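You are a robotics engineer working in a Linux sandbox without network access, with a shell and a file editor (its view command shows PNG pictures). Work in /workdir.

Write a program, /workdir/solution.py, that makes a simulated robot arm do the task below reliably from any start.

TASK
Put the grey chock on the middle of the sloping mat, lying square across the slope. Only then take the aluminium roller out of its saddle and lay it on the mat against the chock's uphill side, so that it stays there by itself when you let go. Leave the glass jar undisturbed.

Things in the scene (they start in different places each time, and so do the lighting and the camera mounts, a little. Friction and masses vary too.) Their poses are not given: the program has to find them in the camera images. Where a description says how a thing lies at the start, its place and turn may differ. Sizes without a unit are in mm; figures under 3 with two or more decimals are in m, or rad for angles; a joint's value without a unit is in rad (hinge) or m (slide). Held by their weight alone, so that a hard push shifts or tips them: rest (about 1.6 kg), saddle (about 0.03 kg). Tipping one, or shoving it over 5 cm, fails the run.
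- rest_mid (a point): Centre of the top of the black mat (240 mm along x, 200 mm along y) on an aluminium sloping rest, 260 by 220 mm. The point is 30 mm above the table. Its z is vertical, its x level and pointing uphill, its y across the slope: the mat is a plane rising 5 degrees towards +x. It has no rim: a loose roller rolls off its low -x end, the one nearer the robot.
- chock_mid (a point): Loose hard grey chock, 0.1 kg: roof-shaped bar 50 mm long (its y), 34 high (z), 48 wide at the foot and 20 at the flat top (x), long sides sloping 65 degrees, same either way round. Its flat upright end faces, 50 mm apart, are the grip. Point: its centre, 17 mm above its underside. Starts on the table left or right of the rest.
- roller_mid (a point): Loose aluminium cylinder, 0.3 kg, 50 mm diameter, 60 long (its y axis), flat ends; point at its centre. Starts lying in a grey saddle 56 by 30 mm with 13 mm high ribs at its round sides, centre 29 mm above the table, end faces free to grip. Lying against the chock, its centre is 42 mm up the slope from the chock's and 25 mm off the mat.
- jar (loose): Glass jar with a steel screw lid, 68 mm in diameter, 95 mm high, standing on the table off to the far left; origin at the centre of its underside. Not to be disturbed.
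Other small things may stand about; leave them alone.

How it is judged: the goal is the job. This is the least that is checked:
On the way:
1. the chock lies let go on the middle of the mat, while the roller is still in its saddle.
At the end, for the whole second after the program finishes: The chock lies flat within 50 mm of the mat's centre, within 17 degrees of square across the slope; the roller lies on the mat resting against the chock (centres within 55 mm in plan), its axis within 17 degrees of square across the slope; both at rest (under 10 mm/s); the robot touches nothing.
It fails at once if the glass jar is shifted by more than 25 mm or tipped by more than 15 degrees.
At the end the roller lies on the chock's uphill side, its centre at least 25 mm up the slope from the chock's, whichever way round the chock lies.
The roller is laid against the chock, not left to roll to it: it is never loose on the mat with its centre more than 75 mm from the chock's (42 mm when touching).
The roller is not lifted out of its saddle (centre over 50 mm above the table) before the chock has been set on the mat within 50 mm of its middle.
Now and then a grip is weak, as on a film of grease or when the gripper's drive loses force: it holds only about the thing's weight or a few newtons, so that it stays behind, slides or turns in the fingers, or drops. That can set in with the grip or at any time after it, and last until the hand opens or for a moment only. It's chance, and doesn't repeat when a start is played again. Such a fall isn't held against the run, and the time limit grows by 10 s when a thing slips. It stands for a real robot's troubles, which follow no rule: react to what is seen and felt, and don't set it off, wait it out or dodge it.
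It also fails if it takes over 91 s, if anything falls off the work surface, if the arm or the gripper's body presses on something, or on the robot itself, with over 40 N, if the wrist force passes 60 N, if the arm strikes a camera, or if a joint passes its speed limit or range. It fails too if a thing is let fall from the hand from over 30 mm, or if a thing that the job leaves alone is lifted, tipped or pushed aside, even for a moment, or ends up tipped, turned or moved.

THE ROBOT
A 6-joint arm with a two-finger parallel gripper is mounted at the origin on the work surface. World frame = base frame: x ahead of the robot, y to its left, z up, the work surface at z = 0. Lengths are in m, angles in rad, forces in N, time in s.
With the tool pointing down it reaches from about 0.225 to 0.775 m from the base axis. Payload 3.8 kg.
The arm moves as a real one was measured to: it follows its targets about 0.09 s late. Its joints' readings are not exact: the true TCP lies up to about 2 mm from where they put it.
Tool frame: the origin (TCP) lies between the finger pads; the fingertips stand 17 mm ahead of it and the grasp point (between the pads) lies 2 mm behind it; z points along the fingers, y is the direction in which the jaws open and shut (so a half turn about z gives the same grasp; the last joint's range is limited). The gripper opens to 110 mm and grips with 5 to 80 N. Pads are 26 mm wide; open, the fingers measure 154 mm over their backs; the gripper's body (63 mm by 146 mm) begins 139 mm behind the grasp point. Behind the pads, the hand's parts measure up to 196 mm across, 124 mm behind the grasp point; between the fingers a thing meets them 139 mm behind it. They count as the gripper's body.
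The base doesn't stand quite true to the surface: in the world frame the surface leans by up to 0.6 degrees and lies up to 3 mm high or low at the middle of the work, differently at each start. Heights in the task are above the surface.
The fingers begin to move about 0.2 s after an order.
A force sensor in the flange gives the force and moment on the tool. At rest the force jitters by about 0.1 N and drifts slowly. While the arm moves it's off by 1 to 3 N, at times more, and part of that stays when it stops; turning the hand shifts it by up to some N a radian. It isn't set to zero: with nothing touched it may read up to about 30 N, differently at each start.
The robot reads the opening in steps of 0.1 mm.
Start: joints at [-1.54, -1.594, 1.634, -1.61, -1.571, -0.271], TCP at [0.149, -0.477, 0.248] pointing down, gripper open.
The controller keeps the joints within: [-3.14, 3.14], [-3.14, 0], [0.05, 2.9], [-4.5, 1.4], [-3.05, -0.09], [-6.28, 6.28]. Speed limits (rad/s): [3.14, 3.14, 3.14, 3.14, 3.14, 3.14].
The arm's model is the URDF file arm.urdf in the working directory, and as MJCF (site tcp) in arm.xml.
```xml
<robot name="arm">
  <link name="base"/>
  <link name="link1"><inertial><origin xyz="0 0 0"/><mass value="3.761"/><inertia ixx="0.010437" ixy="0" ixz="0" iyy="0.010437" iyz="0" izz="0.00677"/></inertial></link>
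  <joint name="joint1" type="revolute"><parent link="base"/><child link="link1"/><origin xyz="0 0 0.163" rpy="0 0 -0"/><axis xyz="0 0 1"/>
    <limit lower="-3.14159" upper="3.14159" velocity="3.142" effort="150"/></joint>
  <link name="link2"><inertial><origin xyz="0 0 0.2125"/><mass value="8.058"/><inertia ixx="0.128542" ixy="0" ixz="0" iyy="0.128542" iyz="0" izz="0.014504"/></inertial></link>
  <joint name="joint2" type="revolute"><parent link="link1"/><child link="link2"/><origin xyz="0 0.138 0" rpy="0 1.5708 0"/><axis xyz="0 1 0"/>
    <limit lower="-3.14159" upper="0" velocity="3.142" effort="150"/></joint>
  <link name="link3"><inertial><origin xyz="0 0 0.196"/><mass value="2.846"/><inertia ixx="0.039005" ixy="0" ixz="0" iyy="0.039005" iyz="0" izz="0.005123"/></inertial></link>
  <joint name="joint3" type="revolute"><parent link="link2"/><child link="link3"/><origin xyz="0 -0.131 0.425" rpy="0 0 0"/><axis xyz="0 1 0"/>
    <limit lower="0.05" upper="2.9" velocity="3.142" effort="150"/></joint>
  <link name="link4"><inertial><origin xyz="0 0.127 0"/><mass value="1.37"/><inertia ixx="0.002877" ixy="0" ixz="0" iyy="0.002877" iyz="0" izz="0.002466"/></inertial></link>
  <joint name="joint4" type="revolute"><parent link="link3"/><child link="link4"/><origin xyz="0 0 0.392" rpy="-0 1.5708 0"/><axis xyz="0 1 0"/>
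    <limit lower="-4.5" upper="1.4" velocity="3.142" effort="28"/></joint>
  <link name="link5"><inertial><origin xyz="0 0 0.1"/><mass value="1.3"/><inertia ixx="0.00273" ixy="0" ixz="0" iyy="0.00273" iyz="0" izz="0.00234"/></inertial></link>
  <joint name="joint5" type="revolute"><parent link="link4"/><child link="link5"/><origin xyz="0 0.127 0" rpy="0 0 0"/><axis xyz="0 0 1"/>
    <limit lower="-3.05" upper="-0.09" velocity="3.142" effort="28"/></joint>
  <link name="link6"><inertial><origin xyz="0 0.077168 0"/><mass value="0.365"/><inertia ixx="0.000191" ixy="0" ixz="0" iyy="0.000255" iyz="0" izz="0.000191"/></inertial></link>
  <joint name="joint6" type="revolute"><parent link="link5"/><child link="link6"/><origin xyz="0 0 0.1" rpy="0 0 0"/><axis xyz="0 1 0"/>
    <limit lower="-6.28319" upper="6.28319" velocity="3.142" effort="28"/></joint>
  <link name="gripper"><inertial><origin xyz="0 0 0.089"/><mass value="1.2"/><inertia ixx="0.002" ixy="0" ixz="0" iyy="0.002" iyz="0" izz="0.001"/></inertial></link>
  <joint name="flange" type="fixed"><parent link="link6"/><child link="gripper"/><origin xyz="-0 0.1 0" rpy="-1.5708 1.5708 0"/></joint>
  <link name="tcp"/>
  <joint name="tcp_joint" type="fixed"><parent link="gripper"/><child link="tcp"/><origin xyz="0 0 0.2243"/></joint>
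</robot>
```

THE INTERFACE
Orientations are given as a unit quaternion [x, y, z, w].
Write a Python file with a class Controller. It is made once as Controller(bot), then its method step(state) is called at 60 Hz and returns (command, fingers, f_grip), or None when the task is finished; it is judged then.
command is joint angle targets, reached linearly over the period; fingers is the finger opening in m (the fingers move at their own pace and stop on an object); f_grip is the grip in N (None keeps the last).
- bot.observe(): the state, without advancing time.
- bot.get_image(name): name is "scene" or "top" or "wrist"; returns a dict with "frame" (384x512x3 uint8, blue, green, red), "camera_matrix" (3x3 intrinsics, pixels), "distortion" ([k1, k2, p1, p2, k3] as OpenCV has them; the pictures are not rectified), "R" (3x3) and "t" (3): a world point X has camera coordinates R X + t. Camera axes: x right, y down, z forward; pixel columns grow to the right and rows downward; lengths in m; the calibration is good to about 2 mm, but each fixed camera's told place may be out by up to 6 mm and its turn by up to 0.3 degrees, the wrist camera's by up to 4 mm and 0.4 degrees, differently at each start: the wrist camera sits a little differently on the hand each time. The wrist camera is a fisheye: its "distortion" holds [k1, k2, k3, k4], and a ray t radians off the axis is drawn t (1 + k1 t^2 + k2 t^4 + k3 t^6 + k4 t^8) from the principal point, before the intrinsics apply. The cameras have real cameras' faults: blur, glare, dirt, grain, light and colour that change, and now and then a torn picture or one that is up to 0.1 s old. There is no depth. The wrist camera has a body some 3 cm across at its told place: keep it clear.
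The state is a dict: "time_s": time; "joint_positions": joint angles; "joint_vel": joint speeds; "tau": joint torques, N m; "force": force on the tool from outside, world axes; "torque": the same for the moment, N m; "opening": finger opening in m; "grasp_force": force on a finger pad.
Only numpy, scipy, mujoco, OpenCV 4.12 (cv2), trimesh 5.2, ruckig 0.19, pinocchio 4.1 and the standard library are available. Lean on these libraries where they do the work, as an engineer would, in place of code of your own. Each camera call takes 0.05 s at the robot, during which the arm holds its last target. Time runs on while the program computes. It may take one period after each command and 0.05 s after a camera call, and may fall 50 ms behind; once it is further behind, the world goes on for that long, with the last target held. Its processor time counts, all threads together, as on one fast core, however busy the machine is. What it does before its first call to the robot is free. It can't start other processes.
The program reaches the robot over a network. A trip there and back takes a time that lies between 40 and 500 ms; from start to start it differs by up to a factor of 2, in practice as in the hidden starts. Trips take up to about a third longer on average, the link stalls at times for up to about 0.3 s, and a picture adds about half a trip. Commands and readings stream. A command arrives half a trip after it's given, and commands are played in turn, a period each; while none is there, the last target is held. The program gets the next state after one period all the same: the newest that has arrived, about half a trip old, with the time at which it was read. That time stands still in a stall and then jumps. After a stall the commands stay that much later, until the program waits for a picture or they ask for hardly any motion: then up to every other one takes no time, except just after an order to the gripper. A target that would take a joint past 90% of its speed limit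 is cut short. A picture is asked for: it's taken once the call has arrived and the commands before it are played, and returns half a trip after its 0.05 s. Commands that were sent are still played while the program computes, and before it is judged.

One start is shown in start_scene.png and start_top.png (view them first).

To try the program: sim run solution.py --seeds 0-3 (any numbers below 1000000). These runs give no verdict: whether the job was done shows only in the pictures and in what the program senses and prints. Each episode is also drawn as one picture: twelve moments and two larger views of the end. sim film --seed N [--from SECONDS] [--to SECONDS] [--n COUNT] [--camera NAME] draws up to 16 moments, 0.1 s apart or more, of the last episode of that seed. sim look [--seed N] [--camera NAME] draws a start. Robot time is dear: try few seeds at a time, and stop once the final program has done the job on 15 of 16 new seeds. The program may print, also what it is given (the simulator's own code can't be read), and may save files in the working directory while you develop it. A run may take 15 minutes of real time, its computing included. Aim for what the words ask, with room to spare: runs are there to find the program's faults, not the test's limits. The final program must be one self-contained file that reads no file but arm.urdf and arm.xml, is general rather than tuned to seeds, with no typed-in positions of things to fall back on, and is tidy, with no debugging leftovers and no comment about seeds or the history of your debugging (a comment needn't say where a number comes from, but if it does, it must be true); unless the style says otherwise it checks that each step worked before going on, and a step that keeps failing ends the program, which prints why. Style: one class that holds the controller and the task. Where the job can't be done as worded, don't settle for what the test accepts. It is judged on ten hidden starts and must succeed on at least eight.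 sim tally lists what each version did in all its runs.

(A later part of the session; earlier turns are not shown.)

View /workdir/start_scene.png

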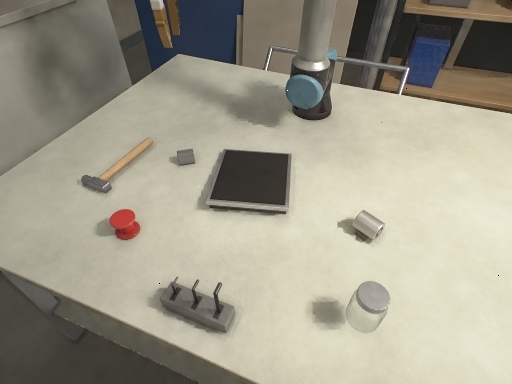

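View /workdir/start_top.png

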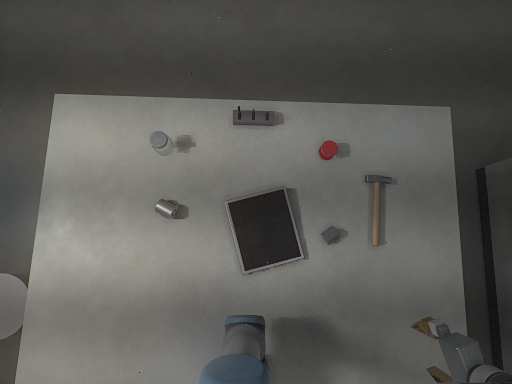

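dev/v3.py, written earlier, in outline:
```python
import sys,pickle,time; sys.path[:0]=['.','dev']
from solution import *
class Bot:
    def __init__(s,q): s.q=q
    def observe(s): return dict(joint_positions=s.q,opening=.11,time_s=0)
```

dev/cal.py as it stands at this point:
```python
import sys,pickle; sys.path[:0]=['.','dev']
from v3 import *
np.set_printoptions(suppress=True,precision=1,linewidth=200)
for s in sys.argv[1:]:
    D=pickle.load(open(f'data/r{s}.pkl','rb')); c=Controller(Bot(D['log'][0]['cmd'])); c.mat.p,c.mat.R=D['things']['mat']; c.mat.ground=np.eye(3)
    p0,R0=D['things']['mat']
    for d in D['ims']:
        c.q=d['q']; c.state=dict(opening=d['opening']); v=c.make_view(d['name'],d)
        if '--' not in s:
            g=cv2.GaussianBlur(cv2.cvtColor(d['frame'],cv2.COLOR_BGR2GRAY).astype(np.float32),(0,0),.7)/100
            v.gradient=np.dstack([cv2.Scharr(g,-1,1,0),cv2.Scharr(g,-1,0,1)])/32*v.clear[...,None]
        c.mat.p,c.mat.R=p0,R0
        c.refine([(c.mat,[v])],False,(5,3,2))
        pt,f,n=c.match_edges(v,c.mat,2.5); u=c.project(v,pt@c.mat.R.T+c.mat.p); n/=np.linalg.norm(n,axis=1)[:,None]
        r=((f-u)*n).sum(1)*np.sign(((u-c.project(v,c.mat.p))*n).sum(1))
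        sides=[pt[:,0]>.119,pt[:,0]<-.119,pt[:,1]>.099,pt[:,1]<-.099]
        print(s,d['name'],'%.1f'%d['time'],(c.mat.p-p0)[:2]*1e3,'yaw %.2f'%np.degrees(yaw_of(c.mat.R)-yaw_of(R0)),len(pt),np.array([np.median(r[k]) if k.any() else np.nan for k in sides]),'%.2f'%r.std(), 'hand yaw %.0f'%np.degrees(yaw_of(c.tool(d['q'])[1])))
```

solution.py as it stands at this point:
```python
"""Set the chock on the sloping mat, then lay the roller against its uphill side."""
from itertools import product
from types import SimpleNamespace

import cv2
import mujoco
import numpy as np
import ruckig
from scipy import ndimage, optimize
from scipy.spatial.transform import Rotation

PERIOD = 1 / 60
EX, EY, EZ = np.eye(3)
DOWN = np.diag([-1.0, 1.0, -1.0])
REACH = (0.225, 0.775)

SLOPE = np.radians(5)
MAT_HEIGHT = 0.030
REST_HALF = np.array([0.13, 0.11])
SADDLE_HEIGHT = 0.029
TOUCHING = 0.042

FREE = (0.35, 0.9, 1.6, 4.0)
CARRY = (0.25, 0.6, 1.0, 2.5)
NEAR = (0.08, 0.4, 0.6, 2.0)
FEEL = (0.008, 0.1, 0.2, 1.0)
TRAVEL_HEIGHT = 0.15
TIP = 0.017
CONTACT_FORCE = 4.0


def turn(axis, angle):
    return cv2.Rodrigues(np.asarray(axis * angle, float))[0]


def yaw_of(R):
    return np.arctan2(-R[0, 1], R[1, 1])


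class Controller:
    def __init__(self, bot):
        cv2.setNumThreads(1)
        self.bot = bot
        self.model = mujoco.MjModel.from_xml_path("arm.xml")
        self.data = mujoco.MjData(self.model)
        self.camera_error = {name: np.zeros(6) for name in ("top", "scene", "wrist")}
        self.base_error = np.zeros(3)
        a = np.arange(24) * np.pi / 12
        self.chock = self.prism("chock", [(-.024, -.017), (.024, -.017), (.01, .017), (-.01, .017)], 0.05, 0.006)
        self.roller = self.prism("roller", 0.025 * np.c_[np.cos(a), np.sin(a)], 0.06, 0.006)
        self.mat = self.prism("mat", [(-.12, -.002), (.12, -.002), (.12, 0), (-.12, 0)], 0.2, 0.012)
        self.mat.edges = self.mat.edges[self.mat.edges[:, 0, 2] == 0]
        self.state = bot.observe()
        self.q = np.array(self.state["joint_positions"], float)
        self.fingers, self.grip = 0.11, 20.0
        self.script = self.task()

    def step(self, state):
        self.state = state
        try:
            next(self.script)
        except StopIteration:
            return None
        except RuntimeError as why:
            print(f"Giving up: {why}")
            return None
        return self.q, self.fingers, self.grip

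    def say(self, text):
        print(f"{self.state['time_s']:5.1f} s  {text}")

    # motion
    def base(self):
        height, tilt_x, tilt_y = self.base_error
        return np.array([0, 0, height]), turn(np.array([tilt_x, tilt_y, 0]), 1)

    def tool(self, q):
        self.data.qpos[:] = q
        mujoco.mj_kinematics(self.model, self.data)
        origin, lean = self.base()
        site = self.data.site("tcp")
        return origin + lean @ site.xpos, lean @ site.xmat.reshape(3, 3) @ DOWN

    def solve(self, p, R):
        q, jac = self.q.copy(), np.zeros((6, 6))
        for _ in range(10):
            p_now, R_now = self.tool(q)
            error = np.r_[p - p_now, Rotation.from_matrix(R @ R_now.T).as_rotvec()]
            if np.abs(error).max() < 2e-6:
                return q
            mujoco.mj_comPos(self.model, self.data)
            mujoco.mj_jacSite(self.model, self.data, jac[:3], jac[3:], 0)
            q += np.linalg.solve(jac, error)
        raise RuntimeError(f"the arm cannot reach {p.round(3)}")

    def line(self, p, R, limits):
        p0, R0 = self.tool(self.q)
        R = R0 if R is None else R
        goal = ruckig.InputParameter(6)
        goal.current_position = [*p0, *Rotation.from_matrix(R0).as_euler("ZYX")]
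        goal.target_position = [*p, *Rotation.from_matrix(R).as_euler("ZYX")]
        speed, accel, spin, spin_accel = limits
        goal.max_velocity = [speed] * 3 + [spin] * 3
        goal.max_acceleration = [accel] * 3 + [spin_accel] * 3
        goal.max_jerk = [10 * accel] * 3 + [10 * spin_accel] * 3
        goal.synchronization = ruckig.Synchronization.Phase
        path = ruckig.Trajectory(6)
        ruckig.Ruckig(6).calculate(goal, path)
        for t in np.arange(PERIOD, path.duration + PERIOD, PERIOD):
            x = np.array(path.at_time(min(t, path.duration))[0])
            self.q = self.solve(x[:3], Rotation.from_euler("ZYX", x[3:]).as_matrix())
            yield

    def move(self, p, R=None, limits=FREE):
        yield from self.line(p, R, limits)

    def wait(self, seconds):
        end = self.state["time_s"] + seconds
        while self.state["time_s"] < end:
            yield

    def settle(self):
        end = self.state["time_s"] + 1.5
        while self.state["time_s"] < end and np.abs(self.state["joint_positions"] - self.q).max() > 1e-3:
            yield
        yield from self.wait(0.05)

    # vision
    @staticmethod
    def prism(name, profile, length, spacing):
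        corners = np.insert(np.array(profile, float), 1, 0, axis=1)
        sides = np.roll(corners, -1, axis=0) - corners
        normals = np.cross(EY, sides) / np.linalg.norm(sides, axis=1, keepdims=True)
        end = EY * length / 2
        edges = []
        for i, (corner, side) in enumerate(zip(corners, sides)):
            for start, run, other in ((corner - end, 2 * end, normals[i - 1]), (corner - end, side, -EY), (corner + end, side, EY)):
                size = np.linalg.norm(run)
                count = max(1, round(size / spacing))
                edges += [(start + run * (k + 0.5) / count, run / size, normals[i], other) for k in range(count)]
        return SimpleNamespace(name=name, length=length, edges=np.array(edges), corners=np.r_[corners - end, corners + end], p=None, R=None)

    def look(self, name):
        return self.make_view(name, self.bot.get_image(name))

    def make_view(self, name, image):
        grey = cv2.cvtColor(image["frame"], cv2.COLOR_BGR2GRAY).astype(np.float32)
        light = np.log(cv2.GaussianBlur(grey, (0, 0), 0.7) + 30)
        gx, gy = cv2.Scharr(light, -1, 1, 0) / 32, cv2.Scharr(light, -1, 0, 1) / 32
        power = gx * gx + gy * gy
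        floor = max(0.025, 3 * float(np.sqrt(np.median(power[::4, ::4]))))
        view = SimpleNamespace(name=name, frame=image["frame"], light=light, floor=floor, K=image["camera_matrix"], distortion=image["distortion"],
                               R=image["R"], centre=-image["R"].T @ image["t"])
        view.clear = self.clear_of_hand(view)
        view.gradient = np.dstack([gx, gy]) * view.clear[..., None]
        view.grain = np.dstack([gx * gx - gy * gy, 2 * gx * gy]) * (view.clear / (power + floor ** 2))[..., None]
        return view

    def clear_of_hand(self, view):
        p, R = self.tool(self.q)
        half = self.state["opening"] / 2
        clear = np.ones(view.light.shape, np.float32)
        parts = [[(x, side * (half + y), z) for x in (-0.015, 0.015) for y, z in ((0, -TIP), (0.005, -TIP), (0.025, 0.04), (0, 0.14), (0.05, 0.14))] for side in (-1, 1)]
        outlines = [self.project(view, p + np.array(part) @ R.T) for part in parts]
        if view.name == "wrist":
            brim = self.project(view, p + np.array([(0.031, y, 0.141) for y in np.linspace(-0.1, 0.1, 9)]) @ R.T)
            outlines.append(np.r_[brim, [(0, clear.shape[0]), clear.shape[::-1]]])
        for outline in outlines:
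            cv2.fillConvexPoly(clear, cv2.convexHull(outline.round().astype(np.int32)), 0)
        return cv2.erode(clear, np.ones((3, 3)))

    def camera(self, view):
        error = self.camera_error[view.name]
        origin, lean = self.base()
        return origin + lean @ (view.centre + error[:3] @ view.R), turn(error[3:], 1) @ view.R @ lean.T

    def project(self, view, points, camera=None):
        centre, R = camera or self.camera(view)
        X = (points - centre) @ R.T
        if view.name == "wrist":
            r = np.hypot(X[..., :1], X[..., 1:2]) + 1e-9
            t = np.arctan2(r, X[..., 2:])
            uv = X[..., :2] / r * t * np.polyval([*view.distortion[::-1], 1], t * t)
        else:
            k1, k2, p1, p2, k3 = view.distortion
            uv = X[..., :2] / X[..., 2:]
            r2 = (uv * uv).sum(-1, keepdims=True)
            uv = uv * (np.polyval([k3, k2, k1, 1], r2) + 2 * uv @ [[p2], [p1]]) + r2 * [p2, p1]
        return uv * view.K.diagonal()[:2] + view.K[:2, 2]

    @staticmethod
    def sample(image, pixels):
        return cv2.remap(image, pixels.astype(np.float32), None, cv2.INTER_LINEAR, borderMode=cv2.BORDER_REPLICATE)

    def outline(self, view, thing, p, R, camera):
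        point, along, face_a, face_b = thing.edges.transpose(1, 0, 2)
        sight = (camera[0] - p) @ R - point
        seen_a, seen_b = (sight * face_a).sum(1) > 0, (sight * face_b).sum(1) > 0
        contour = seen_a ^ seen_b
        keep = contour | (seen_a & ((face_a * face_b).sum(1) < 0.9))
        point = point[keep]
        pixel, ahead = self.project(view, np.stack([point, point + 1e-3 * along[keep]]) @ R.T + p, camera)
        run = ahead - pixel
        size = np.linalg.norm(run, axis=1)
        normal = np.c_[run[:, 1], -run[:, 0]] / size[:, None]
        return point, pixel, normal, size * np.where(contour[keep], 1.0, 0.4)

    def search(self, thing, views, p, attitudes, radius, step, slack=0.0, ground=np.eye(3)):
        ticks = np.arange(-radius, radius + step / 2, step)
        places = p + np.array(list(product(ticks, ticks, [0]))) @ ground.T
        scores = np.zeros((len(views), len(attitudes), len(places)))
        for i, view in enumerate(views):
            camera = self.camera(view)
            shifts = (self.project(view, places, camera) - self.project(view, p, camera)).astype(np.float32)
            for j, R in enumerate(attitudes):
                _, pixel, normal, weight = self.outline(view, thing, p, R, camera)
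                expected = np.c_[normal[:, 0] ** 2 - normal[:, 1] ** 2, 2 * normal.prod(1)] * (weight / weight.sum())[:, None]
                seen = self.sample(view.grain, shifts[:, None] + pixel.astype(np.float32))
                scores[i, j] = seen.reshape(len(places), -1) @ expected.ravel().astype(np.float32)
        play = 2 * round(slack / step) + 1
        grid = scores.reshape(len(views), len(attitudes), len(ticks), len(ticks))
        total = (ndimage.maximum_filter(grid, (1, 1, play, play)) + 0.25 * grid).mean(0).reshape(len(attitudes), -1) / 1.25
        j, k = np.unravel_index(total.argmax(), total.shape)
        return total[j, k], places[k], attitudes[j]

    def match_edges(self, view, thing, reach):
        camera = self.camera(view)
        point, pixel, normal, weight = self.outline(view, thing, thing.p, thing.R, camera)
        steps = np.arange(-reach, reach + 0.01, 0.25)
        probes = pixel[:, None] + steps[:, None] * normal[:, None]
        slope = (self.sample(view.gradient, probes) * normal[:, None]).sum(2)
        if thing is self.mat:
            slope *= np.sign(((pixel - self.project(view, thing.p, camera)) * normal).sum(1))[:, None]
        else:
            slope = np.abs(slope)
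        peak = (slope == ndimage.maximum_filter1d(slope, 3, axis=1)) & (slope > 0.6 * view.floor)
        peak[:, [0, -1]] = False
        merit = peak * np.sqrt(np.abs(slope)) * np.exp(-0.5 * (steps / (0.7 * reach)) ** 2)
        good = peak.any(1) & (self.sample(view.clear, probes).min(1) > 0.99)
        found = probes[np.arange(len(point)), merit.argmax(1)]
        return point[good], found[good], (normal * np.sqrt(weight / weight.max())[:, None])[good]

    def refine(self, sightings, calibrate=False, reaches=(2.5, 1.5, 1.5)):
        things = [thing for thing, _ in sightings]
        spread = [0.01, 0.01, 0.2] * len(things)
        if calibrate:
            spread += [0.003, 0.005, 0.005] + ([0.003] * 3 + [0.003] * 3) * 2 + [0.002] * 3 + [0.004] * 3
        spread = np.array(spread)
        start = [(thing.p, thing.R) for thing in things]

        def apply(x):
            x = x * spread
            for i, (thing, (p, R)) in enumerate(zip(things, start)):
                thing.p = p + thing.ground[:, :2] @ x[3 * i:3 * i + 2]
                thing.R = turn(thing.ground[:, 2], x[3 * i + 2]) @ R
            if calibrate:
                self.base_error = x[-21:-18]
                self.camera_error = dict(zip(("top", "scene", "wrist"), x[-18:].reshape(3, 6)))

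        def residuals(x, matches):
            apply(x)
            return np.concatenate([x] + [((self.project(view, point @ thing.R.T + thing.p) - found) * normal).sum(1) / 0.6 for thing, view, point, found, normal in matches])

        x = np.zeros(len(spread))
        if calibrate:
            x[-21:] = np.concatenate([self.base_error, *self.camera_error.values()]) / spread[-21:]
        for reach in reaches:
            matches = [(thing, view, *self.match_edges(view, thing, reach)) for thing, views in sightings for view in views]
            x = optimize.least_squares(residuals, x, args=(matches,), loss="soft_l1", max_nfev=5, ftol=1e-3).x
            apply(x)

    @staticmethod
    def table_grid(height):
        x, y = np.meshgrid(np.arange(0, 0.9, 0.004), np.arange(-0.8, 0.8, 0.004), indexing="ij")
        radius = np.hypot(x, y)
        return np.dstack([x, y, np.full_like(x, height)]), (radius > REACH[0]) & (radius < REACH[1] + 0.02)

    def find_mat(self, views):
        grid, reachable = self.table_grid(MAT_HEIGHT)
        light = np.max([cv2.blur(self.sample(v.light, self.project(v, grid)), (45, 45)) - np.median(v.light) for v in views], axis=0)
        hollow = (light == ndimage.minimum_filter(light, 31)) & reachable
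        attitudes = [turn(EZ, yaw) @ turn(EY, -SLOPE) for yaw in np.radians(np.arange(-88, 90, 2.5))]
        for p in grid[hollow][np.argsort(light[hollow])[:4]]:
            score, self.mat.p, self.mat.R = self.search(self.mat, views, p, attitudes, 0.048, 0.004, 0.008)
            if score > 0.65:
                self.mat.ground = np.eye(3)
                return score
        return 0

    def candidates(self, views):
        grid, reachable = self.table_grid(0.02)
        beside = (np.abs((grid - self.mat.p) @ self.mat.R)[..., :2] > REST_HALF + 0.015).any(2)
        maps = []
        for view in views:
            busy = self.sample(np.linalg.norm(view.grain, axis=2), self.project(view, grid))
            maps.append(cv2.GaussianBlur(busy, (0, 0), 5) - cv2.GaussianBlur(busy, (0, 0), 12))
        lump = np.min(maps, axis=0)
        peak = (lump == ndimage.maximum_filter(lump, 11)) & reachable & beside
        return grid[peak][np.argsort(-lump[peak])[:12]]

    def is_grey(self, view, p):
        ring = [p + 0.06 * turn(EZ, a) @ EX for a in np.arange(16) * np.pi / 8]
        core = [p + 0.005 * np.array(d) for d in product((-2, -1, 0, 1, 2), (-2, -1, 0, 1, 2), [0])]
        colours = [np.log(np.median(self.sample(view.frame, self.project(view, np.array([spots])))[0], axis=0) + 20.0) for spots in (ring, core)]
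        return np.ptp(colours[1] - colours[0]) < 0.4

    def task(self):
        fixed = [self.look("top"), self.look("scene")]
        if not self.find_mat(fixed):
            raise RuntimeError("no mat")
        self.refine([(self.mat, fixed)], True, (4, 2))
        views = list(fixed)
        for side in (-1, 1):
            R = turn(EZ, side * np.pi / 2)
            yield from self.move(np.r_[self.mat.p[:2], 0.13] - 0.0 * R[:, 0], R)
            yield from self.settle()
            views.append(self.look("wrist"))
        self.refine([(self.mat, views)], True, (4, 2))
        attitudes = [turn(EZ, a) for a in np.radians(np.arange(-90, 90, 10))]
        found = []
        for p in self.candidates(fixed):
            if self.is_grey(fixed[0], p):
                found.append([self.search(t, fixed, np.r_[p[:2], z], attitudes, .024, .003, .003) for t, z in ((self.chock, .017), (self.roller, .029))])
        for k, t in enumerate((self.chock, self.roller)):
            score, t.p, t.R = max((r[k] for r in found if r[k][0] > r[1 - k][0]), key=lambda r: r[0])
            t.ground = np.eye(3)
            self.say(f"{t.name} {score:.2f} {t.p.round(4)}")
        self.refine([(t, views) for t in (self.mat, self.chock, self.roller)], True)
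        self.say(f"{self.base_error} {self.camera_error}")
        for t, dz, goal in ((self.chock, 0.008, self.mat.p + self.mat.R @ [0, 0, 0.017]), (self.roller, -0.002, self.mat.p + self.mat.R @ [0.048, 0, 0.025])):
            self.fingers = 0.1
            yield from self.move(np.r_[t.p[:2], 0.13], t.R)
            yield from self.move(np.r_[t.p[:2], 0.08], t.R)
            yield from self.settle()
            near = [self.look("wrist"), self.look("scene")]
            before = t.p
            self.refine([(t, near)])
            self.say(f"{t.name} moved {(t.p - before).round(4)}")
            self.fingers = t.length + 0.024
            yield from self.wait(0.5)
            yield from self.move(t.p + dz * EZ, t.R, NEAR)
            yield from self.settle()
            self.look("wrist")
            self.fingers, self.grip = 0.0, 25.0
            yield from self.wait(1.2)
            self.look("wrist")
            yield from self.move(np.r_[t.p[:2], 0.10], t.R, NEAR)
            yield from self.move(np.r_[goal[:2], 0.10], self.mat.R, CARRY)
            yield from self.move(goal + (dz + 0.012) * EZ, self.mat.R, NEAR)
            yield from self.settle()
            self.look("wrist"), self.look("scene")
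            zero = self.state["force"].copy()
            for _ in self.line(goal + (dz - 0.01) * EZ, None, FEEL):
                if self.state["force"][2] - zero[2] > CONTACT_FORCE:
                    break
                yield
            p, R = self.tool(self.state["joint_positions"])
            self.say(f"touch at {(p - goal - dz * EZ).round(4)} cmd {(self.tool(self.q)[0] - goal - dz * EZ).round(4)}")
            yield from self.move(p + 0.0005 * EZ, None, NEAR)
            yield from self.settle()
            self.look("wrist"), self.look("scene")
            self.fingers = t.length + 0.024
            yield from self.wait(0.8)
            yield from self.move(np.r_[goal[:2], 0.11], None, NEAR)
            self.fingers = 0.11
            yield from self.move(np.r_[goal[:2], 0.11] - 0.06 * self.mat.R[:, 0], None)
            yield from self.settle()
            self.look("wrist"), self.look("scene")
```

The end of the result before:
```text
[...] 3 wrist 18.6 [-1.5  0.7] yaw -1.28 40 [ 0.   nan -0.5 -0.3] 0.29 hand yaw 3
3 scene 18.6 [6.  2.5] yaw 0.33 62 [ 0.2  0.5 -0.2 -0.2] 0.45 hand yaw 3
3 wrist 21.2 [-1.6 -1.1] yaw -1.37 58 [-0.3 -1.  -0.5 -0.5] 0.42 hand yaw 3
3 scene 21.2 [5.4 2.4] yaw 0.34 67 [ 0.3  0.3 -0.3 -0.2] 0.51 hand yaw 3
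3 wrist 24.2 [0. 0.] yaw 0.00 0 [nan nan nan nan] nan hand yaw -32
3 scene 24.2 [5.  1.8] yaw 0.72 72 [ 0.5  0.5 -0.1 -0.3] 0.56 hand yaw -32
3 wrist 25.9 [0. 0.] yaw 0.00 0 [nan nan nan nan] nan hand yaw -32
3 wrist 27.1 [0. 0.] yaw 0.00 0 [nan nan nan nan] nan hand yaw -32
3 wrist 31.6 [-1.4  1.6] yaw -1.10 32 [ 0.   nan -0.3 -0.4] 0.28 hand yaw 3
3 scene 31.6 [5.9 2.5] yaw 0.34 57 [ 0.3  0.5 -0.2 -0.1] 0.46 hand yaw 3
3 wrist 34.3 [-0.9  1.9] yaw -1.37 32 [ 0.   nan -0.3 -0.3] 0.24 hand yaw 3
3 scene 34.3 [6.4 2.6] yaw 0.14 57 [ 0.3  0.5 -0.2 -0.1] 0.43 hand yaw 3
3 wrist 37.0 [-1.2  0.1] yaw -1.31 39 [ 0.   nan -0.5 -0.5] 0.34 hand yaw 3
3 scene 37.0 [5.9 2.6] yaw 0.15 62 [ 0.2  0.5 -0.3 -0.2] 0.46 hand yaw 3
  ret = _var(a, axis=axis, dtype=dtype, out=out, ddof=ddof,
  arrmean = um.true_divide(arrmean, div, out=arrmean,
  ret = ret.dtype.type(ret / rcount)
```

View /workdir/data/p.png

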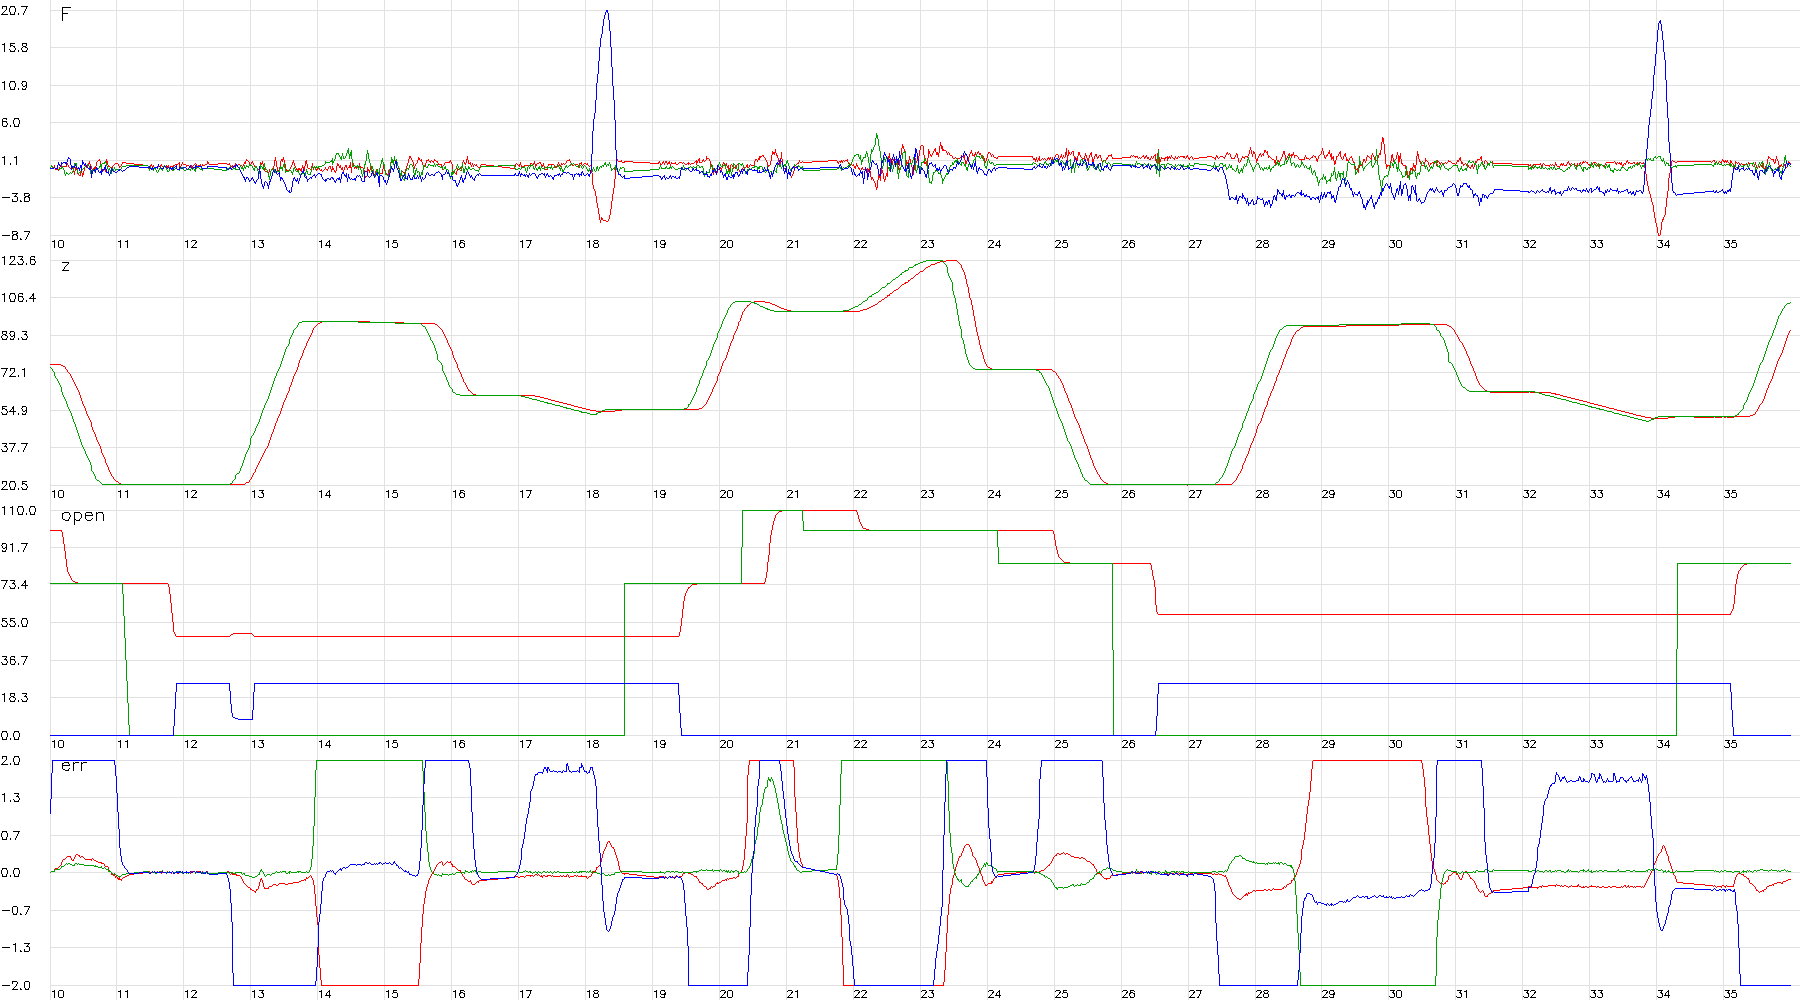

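```bash
cd /workdir; python - <<'E'
s=open('solution.py').read()
s=s.replace("""[(-.12, -.002), (.12, -.002), (.12, 0), (-.12, 0)], 0.2, 0.012)
        self.mat.edges = self.mat.edges[self.mat.edges[:, 0, 2] == 0]""","""[(-.12, -.004), (.12, -.004), (.12, 0), (-.12, 0)], 0.2, 0.012)""")
s=s.replace("keep = contour | (seen_a & ((face_a * face_b).sum(1) < 0.9))","keep = contour | (seen_a & ((face_a * face_b).sum(1) < 0.9) & (thing is not self.mat))")
s=s.replace("""        return np.array([0, 0, height]), turn(np.array([tilt_x, tilt_y, 0]), 1)""","""        return np.array([0, 0, height + tilt_y * np.mean(REACH)]), turn(np.array([tilt_x, tilt_y, 0]), 1)""")
s=s.replace("view.gradient = np.dstack([gx, gy]) * view.clear[..., None]","view.gradient = np.dstack([gx, gy]) * (view.clear * np.exp(light))[..., None]")
s=s.replace("(slope > 0.6 * view.floor)","(slope > 0.6 * view.floor * np.exp(self.sample(view.light, probes)))")
s=s.replace("[0.003, 0.005, 0.005] + ([0.003] * 3 + [0.003] * 3) * 2 + [0.002] * 3 + [0.004] * 3","[0.002, 0.005, 0.005] + ([0.003] * 3 + [0.003] * 3) * 2 + [0.002] * 3 + [0.004, 0.004, 0.015]")
s=s.replace("[((self.project(view, point @ thing.R.T + thing.p) - found) * normal).sum(1) / 0.6 for","[0.5 * np.arcsinh(((self.project(view, point @ thing.R.T + thing.p) - found) * normal).sum(1) / 0.5) for")
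s=s.replace('loss="soft_l1", ','')
open('solution.py','w').write(s)
E
cat > dev/cal.py <<'E'
import sys,pickle; sys.path[:0]=['.','dev']
from v3 import *
np.set_printoptions(suppress=True,precision=1,linewidth=200)
for s in sys.argv[1:]:
  for th in (.002,.003,.004,.005,.006):
    D=pickle.load(open(f'data/r{s}.pkl','rb')); c=Controller(Bot(D['log'][0]['cmd']))
    c.mat=c.prism("mat", [(-.12, -th), (.12, -th), (.12, 0), (-.12, 0)], 0.2, 0.012)
    vs=[]
    for d in D['ims'][:5]:
        c.q=d['q']; c.state=dict(opening=d['opening']); vs.append(c.make_view(d['name'],d))
    c.find_mat(vs[:2]); c.refine([(c.mat,vs[:2])],True,(4,2)); c.refine([(c.mat,vs[:4])],True,(4,2,1.5))
    rs=[]
    for v in vs:
        pt,f,n=c.match_edges(v,c.mat,2); rs.append((((f-c.project(v,pt@c.mat.R.T+c.mat.p))*n).sum(1)**2).mean()**.5)
    o,l=c.base()
    print(s,th,np.round(rs,2).tolist(),'z@mat',round(1e3*((o+l@c.mat.p)[2]-.03),1),c.base_error*1e3,*[e*1e3 for e in c.camera_error.values()])
E
python dev/cal.py 1 3
```

```text
1 0.002 [0.24, 0.39, 0.28, 0.25, 0.78] z@mat 0.5 [ 0.   1.5 -6.5] [ 3.4 -2.7  0.8 -3.2 -4.1 -0.5] [ 1.3 -1.9  2.7  0.9 -1.  -0.5] [ 1.9 -2.3 -1.  -2.5 -3.4 16.3]
1 0.003 [0.25, 0.36, 0.32, 0.25, 0.85] z@mat 0.5 [ 0.1  1.3 -5.9] [ 3.4 -2.7  0.8 -3.1 -4.1 -0.6] [ 1.3 -1.5  2.2  0.9 -0.9 -0.4] [ 1.9 -2.3 -1.  -2.5 -3.4 15.5]
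1 0.004 [0.25, 0.3, 0.3, 0.25, 0.85] z@mat 0.5 [ 0.1  1.1 -5.2] [ 3.4 -2.7  0.8 -3.2 -4.1 -0.6] [ 1.2 -1.3  1.8  0.9 -0.9 -0.4] [ 1.9 -2.3 -1.  -2.5 -3.4 15.9]
1 0.005 [0.25, 0.29, 0.32, 0.27, 0.88] z@mat 0.4 [ 0.1  0.7 -4. ] [ 3.4 -2.7  0.8 -3.1 -4.1 -0.5] [ 1.2 -0.9  1.4  0.8 -0.9 -0.5] [ 1.9 -2.3 -1.  -2.5 -3.4 15.9]
1 0.006 [0.25, 0.25, 0.28, 0.26, 0.98] z@mat 0.5 [ 0.3  0.3 -3.2] [ 3.4 -2.6  0.7 -3.1 -4.1 -0.4] [ 1.1 -0.5  0.9  0.8 -0.9 -0.5] [ 1.9 -2.3 -1.1 -2.5 -3.5 16.6]
3 0.002 [0.27, 0.27, 0.28, 0.24, 0.53] z@mat 1.2 [ 1.   0.2 -4.7] [-1.   0.1  1.   0.2  1.1 -0.5] [-0.5 -2.1  1.6 -0.3  0.8 -0.6] [ 0.6 -0.7 -1.6 -1.2 -1.1 20.7]
3 0.003 [0.27, 0.26, 0.28, 0.24, 0.62] z@mat 1.2 [ 1.  0. -4.] [-1.   0.2  1.   0.2  1.1 -0.5] [-0.7 -1.9  1.1 -0.4  0.9 -0.6] [ 0.6 -0.7 -1.5 -1.3 -1.1 21.1]
3 0.004 [0.28, 0.23, 0.28, 0.24, 0.7] z@mat 1.2 [ 1.1  0.1 -2.7] [-1.   0.2  1.   0.2  1.1 -0.5] [-0.9 -1.5  0.8 -0.4  0.9 -0.5] [ 0.5 -0.8 -1.6 -1.2 -1.1 21.1]
3 0.005 [0.27, 0.22, 0.28, 0.23, 0.74] z@mat 1.1 [ 1.1  0.  -1.5] [-1.   0.2  1.   0.3  1.1 -0.6] [-1.  -1.1  0.3 -0.5  0.9 -0.4] [ 0.5 -0.8 -1.5 -1.3 -1.1 21. ]
3 0.006 [0.27, 0.2, 0.28, 0.24, 0.8] z@mat 1.1 [ 1.1 -0.1 -0.6] [-1.   0.2  1.   0.3  1.1 -0.5] [-1.1 -0.8 -0.1 -0.5  0.9 -0.4] [ 0.5 -0.8 -1.5 -1.2 -1.1 21.1]
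```

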